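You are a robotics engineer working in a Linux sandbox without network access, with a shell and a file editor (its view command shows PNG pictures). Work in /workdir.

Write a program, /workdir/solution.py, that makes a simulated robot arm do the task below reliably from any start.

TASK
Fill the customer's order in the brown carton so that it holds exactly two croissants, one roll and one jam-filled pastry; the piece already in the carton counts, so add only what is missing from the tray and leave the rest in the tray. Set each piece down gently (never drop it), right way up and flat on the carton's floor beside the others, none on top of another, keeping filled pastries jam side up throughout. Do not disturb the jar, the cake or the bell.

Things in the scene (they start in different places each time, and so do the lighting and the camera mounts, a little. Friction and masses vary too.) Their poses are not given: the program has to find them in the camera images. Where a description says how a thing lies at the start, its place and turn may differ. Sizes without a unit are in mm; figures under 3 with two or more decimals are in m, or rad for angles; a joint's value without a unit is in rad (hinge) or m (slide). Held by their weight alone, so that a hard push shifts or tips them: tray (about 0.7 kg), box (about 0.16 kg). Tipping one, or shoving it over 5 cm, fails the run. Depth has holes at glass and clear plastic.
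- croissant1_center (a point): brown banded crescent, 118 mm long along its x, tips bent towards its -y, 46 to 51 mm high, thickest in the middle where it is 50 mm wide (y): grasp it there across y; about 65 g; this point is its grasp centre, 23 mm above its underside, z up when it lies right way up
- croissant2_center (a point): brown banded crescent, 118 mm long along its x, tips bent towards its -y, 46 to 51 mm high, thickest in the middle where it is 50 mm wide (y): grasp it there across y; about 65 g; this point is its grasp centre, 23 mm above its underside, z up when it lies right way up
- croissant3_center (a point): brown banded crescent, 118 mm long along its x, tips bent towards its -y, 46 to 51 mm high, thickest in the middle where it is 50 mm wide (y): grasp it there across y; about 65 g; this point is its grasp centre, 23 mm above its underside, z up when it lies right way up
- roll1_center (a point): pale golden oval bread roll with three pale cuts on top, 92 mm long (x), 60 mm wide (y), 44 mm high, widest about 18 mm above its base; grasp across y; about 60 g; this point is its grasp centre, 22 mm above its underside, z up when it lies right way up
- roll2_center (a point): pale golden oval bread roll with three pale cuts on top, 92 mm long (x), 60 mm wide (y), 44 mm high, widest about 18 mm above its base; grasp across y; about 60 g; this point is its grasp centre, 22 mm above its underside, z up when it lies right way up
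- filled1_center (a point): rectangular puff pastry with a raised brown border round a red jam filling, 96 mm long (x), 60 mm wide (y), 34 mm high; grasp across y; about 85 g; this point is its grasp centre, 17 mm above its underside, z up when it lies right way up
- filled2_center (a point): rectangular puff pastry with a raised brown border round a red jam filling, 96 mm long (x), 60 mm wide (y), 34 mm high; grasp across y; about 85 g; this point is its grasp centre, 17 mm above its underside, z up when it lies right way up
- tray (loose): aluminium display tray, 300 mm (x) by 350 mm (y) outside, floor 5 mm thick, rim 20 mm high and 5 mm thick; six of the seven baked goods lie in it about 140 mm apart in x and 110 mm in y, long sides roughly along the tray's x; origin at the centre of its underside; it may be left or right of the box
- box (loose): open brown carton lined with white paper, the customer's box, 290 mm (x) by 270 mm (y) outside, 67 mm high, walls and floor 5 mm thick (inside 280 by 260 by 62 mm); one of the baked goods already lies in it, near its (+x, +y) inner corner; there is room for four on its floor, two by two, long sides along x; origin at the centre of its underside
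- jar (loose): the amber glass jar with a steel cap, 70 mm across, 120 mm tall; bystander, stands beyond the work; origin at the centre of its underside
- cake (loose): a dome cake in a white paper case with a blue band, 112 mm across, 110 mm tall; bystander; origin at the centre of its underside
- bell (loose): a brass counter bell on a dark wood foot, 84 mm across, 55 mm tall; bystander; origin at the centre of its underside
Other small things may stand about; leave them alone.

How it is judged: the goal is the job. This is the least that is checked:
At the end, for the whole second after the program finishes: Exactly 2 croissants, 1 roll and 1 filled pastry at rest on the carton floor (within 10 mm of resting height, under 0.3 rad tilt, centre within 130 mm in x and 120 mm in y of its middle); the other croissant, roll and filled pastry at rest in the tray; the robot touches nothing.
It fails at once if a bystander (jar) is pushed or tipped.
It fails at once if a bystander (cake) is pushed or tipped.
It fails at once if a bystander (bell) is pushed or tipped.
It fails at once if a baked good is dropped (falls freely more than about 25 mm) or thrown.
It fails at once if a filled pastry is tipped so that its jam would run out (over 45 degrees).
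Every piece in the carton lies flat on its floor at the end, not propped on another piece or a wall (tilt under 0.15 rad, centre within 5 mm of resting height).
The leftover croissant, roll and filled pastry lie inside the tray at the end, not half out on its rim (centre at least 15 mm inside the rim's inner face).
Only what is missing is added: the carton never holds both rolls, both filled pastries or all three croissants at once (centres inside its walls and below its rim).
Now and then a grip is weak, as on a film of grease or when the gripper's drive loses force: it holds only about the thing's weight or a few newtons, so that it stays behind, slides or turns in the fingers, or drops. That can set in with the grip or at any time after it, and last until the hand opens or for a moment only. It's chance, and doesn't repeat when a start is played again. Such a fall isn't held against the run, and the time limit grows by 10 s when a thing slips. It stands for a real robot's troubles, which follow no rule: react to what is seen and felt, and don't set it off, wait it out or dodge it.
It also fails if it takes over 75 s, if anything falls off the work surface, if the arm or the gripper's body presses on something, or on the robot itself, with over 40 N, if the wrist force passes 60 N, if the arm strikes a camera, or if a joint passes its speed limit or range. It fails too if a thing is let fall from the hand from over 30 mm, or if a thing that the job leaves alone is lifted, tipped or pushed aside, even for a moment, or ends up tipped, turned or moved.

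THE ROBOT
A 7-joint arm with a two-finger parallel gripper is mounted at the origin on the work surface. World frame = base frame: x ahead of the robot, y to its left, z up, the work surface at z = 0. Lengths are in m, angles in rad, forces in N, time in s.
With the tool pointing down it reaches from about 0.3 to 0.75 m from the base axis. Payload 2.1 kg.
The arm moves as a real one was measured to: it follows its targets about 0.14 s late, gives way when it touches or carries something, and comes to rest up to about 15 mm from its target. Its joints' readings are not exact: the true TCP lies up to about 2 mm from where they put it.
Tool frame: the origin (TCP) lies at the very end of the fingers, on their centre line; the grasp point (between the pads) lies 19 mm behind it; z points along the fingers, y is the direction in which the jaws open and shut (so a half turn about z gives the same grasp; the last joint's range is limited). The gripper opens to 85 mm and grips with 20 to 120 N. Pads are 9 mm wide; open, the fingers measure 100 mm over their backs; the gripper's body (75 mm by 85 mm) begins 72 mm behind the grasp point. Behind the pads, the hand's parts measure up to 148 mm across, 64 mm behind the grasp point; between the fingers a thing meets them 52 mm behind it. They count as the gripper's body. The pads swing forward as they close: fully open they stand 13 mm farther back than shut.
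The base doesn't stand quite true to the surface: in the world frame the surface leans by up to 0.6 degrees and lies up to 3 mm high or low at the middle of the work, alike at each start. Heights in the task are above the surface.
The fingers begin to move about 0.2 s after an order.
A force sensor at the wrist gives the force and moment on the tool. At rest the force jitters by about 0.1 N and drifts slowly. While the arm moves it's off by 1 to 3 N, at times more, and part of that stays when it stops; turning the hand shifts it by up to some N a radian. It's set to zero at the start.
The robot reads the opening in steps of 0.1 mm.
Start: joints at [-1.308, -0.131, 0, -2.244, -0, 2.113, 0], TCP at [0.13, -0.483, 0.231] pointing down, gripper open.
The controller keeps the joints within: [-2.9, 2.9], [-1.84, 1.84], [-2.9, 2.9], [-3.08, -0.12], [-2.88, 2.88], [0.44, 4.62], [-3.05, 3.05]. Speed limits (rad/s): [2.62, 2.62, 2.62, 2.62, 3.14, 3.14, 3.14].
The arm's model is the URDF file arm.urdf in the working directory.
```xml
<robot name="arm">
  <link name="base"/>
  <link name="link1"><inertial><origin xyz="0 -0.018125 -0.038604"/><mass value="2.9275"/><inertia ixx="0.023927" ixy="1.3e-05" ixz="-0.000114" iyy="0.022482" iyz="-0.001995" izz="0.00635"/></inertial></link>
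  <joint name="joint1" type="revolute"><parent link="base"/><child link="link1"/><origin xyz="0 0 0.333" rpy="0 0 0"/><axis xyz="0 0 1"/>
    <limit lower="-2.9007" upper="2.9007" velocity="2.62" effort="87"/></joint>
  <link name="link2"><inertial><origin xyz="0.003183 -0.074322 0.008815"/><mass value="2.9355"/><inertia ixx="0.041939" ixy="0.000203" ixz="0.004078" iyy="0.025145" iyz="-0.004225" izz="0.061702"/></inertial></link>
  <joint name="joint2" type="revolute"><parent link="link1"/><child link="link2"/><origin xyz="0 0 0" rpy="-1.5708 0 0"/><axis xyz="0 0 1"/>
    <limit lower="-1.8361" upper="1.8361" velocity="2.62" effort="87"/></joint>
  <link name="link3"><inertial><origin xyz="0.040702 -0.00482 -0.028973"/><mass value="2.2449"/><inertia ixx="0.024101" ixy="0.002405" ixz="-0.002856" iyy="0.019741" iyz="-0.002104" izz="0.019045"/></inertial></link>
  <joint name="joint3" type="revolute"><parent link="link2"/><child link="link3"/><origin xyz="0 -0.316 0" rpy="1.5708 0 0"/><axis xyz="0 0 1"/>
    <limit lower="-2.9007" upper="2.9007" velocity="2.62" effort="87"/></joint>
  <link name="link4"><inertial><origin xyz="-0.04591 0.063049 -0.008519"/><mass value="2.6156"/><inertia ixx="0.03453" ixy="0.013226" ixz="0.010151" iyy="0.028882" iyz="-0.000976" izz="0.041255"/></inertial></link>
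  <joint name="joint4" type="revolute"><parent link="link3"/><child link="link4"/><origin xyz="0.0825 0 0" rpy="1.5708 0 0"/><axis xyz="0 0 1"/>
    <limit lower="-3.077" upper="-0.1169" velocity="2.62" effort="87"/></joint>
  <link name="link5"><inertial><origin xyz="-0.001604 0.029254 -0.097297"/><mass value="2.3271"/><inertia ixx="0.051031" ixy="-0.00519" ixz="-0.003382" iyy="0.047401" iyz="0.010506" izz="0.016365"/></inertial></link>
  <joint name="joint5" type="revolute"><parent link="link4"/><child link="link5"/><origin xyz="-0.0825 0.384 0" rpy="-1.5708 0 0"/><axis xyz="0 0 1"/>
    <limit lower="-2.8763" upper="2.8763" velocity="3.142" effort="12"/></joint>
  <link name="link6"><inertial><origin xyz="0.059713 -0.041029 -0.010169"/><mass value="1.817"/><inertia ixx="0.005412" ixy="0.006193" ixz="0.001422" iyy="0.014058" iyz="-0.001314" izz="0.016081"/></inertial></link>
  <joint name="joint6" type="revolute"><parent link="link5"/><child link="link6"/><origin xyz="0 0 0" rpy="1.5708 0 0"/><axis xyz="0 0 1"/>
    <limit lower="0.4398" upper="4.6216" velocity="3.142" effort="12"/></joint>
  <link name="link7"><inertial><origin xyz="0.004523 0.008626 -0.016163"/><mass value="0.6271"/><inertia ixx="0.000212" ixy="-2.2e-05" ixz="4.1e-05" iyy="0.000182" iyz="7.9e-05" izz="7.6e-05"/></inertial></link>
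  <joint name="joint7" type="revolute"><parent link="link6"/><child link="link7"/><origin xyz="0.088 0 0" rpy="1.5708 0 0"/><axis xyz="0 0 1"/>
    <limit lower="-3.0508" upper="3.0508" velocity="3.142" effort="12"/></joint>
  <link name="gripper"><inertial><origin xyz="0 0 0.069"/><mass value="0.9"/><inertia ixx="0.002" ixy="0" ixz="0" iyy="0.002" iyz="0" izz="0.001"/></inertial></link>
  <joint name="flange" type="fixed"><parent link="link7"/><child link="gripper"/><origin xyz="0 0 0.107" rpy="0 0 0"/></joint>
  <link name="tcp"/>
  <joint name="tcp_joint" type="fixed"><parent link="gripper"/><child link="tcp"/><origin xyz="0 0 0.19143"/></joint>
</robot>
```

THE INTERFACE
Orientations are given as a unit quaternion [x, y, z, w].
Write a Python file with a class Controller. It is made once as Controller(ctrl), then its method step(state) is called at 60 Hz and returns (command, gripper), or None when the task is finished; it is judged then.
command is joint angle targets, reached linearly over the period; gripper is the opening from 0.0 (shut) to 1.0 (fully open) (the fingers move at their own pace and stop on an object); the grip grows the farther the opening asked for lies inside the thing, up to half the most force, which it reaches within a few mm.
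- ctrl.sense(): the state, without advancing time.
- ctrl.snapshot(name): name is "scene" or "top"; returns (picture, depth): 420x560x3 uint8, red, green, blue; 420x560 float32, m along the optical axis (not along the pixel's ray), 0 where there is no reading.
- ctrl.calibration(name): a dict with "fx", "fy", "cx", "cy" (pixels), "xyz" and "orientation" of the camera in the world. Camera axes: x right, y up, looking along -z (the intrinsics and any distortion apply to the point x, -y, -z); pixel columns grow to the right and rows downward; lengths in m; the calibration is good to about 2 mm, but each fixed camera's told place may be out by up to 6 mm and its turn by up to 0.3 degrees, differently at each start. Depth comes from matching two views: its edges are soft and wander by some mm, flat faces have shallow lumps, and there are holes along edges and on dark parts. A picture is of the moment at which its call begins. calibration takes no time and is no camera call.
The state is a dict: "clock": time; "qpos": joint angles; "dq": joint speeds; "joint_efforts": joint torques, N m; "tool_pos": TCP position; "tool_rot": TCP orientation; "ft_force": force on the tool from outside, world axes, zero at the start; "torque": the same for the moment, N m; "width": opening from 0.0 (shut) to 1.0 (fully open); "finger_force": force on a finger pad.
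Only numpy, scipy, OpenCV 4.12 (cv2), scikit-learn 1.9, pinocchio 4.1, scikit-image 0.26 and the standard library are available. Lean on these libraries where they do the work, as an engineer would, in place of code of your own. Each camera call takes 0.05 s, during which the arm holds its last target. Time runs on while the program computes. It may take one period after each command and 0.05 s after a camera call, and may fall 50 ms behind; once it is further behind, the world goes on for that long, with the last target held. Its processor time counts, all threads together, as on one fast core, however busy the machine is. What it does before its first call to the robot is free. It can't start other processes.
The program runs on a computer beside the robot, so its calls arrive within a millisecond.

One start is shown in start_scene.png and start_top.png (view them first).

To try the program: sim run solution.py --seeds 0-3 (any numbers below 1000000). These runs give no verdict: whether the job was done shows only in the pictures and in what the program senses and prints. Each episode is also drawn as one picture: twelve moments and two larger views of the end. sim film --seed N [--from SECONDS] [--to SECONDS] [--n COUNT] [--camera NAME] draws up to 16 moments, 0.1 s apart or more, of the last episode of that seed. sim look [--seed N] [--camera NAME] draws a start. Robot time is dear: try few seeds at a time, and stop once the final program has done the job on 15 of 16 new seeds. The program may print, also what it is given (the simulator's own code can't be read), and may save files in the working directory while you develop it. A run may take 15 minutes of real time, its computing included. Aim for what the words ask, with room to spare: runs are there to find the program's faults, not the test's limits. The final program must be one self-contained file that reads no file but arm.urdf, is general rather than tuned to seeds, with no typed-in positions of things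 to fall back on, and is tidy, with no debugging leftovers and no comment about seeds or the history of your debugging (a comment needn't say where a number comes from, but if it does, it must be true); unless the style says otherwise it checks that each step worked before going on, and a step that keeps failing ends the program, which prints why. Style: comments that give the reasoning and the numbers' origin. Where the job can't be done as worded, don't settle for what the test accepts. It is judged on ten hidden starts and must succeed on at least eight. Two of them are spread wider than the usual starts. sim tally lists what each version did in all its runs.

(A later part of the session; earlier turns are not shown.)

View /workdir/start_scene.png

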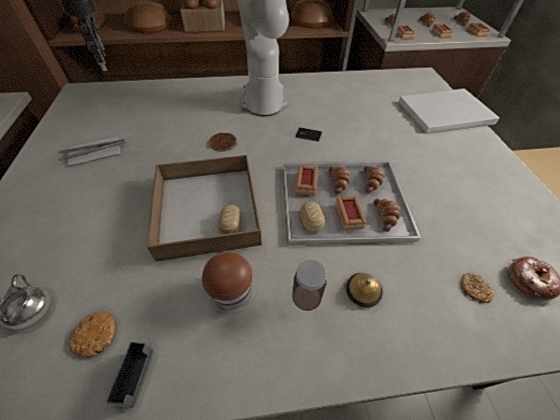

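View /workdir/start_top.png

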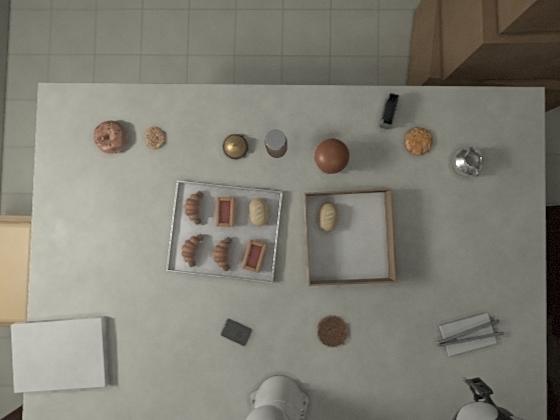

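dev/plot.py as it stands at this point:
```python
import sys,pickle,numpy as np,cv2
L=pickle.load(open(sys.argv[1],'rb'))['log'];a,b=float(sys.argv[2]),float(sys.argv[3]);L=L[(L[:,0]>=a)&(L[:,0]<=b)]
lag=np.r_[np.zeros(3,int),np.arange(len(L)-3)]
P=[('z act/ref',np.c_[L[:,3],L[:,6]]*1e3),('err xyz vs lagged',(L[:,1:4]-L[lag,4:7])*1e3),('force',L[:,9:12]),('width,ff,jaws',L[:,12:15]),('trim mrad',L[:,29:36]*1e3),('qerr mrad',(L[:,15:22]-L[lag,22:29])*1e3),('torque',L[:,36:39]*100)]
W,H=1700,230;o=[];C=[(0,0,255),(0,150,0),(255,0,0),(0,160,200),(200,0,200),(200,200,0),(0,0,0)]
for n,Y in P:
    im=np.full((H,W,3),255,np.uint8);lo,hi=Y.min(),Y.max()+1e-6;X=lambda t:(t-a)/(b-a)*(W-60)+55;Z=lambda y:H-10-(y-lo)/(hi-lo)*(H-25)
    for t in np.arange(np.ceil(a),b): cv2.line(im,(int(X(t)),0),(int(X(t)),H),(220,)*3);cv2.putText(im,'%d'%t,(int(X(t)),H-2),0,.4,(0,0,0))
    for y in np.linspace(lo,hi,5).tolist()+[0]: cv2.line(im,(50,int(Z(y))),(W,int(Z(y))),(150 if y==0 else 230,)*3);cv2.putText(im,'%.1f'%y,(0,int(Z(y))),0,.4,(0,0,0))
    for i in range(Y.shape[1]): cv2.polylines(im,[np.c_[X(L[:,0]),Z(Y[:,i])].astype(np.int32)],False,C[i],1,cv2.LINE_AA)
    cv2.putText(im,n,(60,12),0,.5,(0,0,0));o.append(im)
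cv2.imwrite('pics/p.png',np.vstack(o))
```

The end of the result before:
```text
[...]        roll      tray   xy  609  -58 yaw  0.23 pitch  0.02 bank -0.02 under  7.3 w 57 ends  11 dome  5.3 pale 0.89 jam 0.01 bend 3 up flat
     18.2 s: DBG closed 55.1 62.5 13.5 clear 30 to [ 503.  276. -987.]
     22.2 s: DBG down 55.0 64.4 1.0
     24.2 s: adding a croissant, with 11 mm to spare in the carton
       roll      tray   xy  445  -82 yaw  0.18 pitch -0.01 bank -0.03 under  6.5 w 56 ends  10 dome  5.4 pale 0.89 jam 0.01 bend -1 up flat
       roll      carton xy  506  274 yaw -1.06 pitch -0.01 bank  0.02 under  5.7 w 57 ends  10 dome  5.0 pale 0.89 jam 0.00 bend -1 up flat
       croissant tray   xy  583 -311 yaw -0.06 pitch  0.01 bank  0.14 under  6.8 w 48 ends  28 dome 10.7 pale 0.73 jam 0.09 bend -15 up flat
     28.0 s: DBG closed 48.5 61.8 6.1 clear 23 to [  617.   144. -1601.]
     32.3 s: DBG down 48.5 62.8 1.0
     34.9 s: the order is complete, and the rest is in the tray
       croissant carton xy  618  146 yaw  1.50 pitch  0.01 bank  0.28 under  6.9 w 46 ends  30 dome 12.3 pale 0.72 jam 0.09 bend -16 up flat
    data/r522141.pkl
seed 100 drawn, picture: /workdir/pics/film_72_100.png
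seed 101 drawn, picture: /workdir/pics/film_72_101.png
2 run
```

View /workdir/pics/film_72_101.png

```bash
cd /workdir; sim tally; python dev/plot.py data/r522141.pkl 15 24
```

View /workdir/pics/p.png

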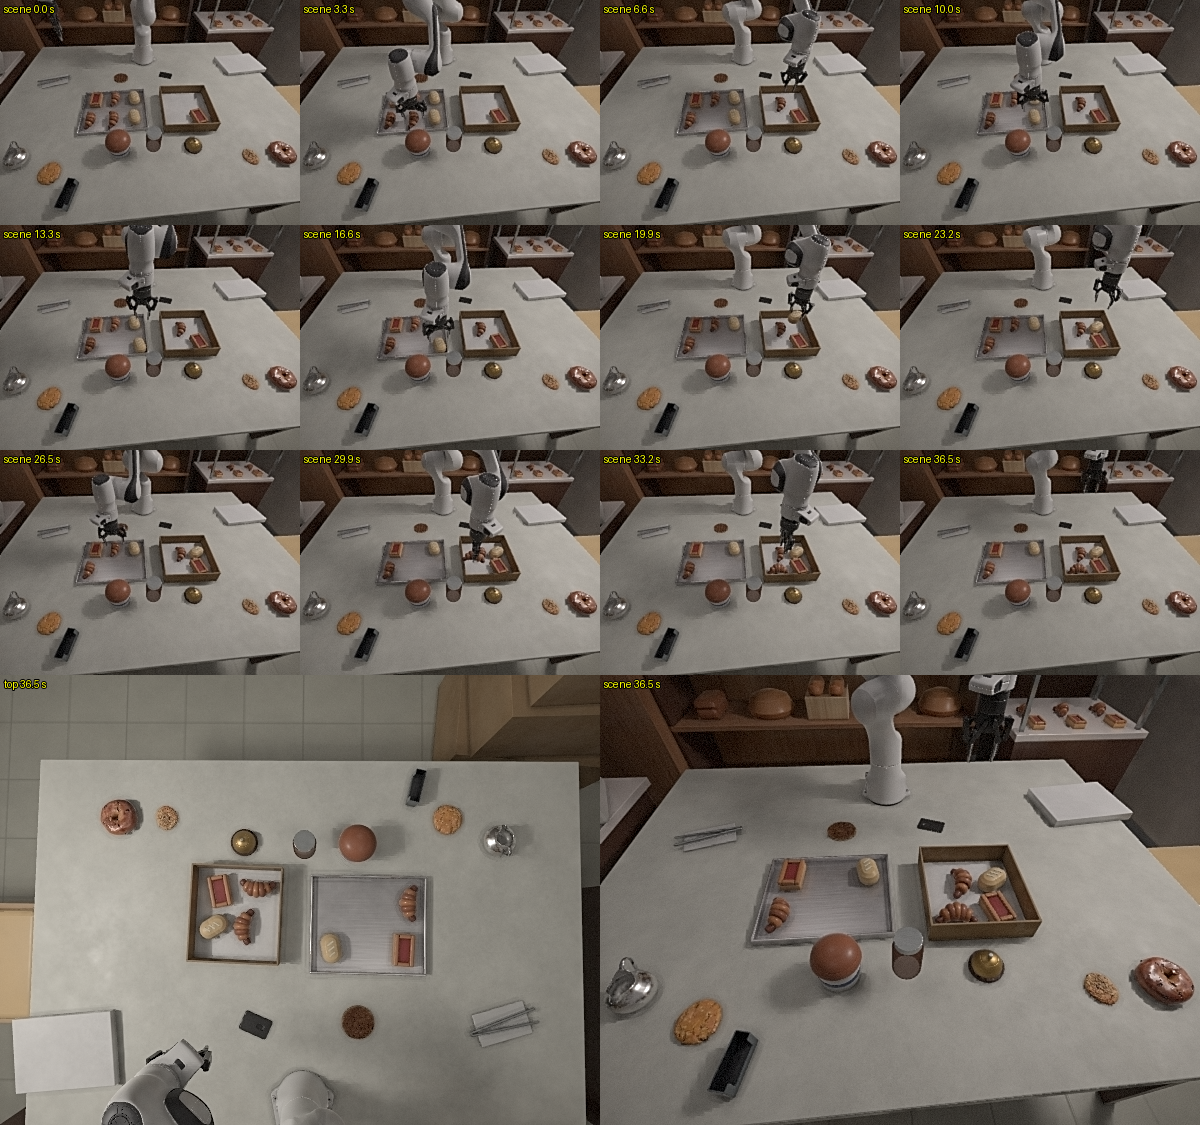

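```text
version 1, dev/cap.py: 2 runs, on seeds 0-1; peak wrist force 0 N, highest fall 0 mm, largest shift of a thing to be left alone 0 mm
version 2, dev/cap.py: 10 runs, on seeds 2-11; peak wrist force 0 N, highest fall 0 mm, largest shift of a thing to be left alone 0 mm
version 3, dev/logged.py: 1 runs, on seeds 0; peak wrist force 13 N, highest fall 0 mm, largest shift of a thing to be left alone 0 mm
version 4, dev/logged.py: 4 runs, on seeds 8-11; peak wrist force 0 N, highest fall 0 mm, largest shift of a thing to be left alone 0 mm
version 5, dev/logged.py: 4 runs, on seeds 6-9; peak wrist force 9 N, highest fall 0 mm, largest shift of a thing to be left alone 0 mm
version 6, dev/cap.py: 48 runs, on seeds 100-147; peak wrist force 0 N, highest fall 0 mm, largest shift of a thing to be left alone 0 mm
version 7, dev/hand.py: 1 runs, on seeds 0; peak wrist force 12 N, highest fall 0 mm, largest shift of a thing to be left alone 0 mm
version 8, dev/inject.py: 2 runs, on seeds 100-101; peak wrist force 17 N, highest fall 68 mm, largest shift of a thing to be left alone 0 mm
The program as it stands hasn't run.
```

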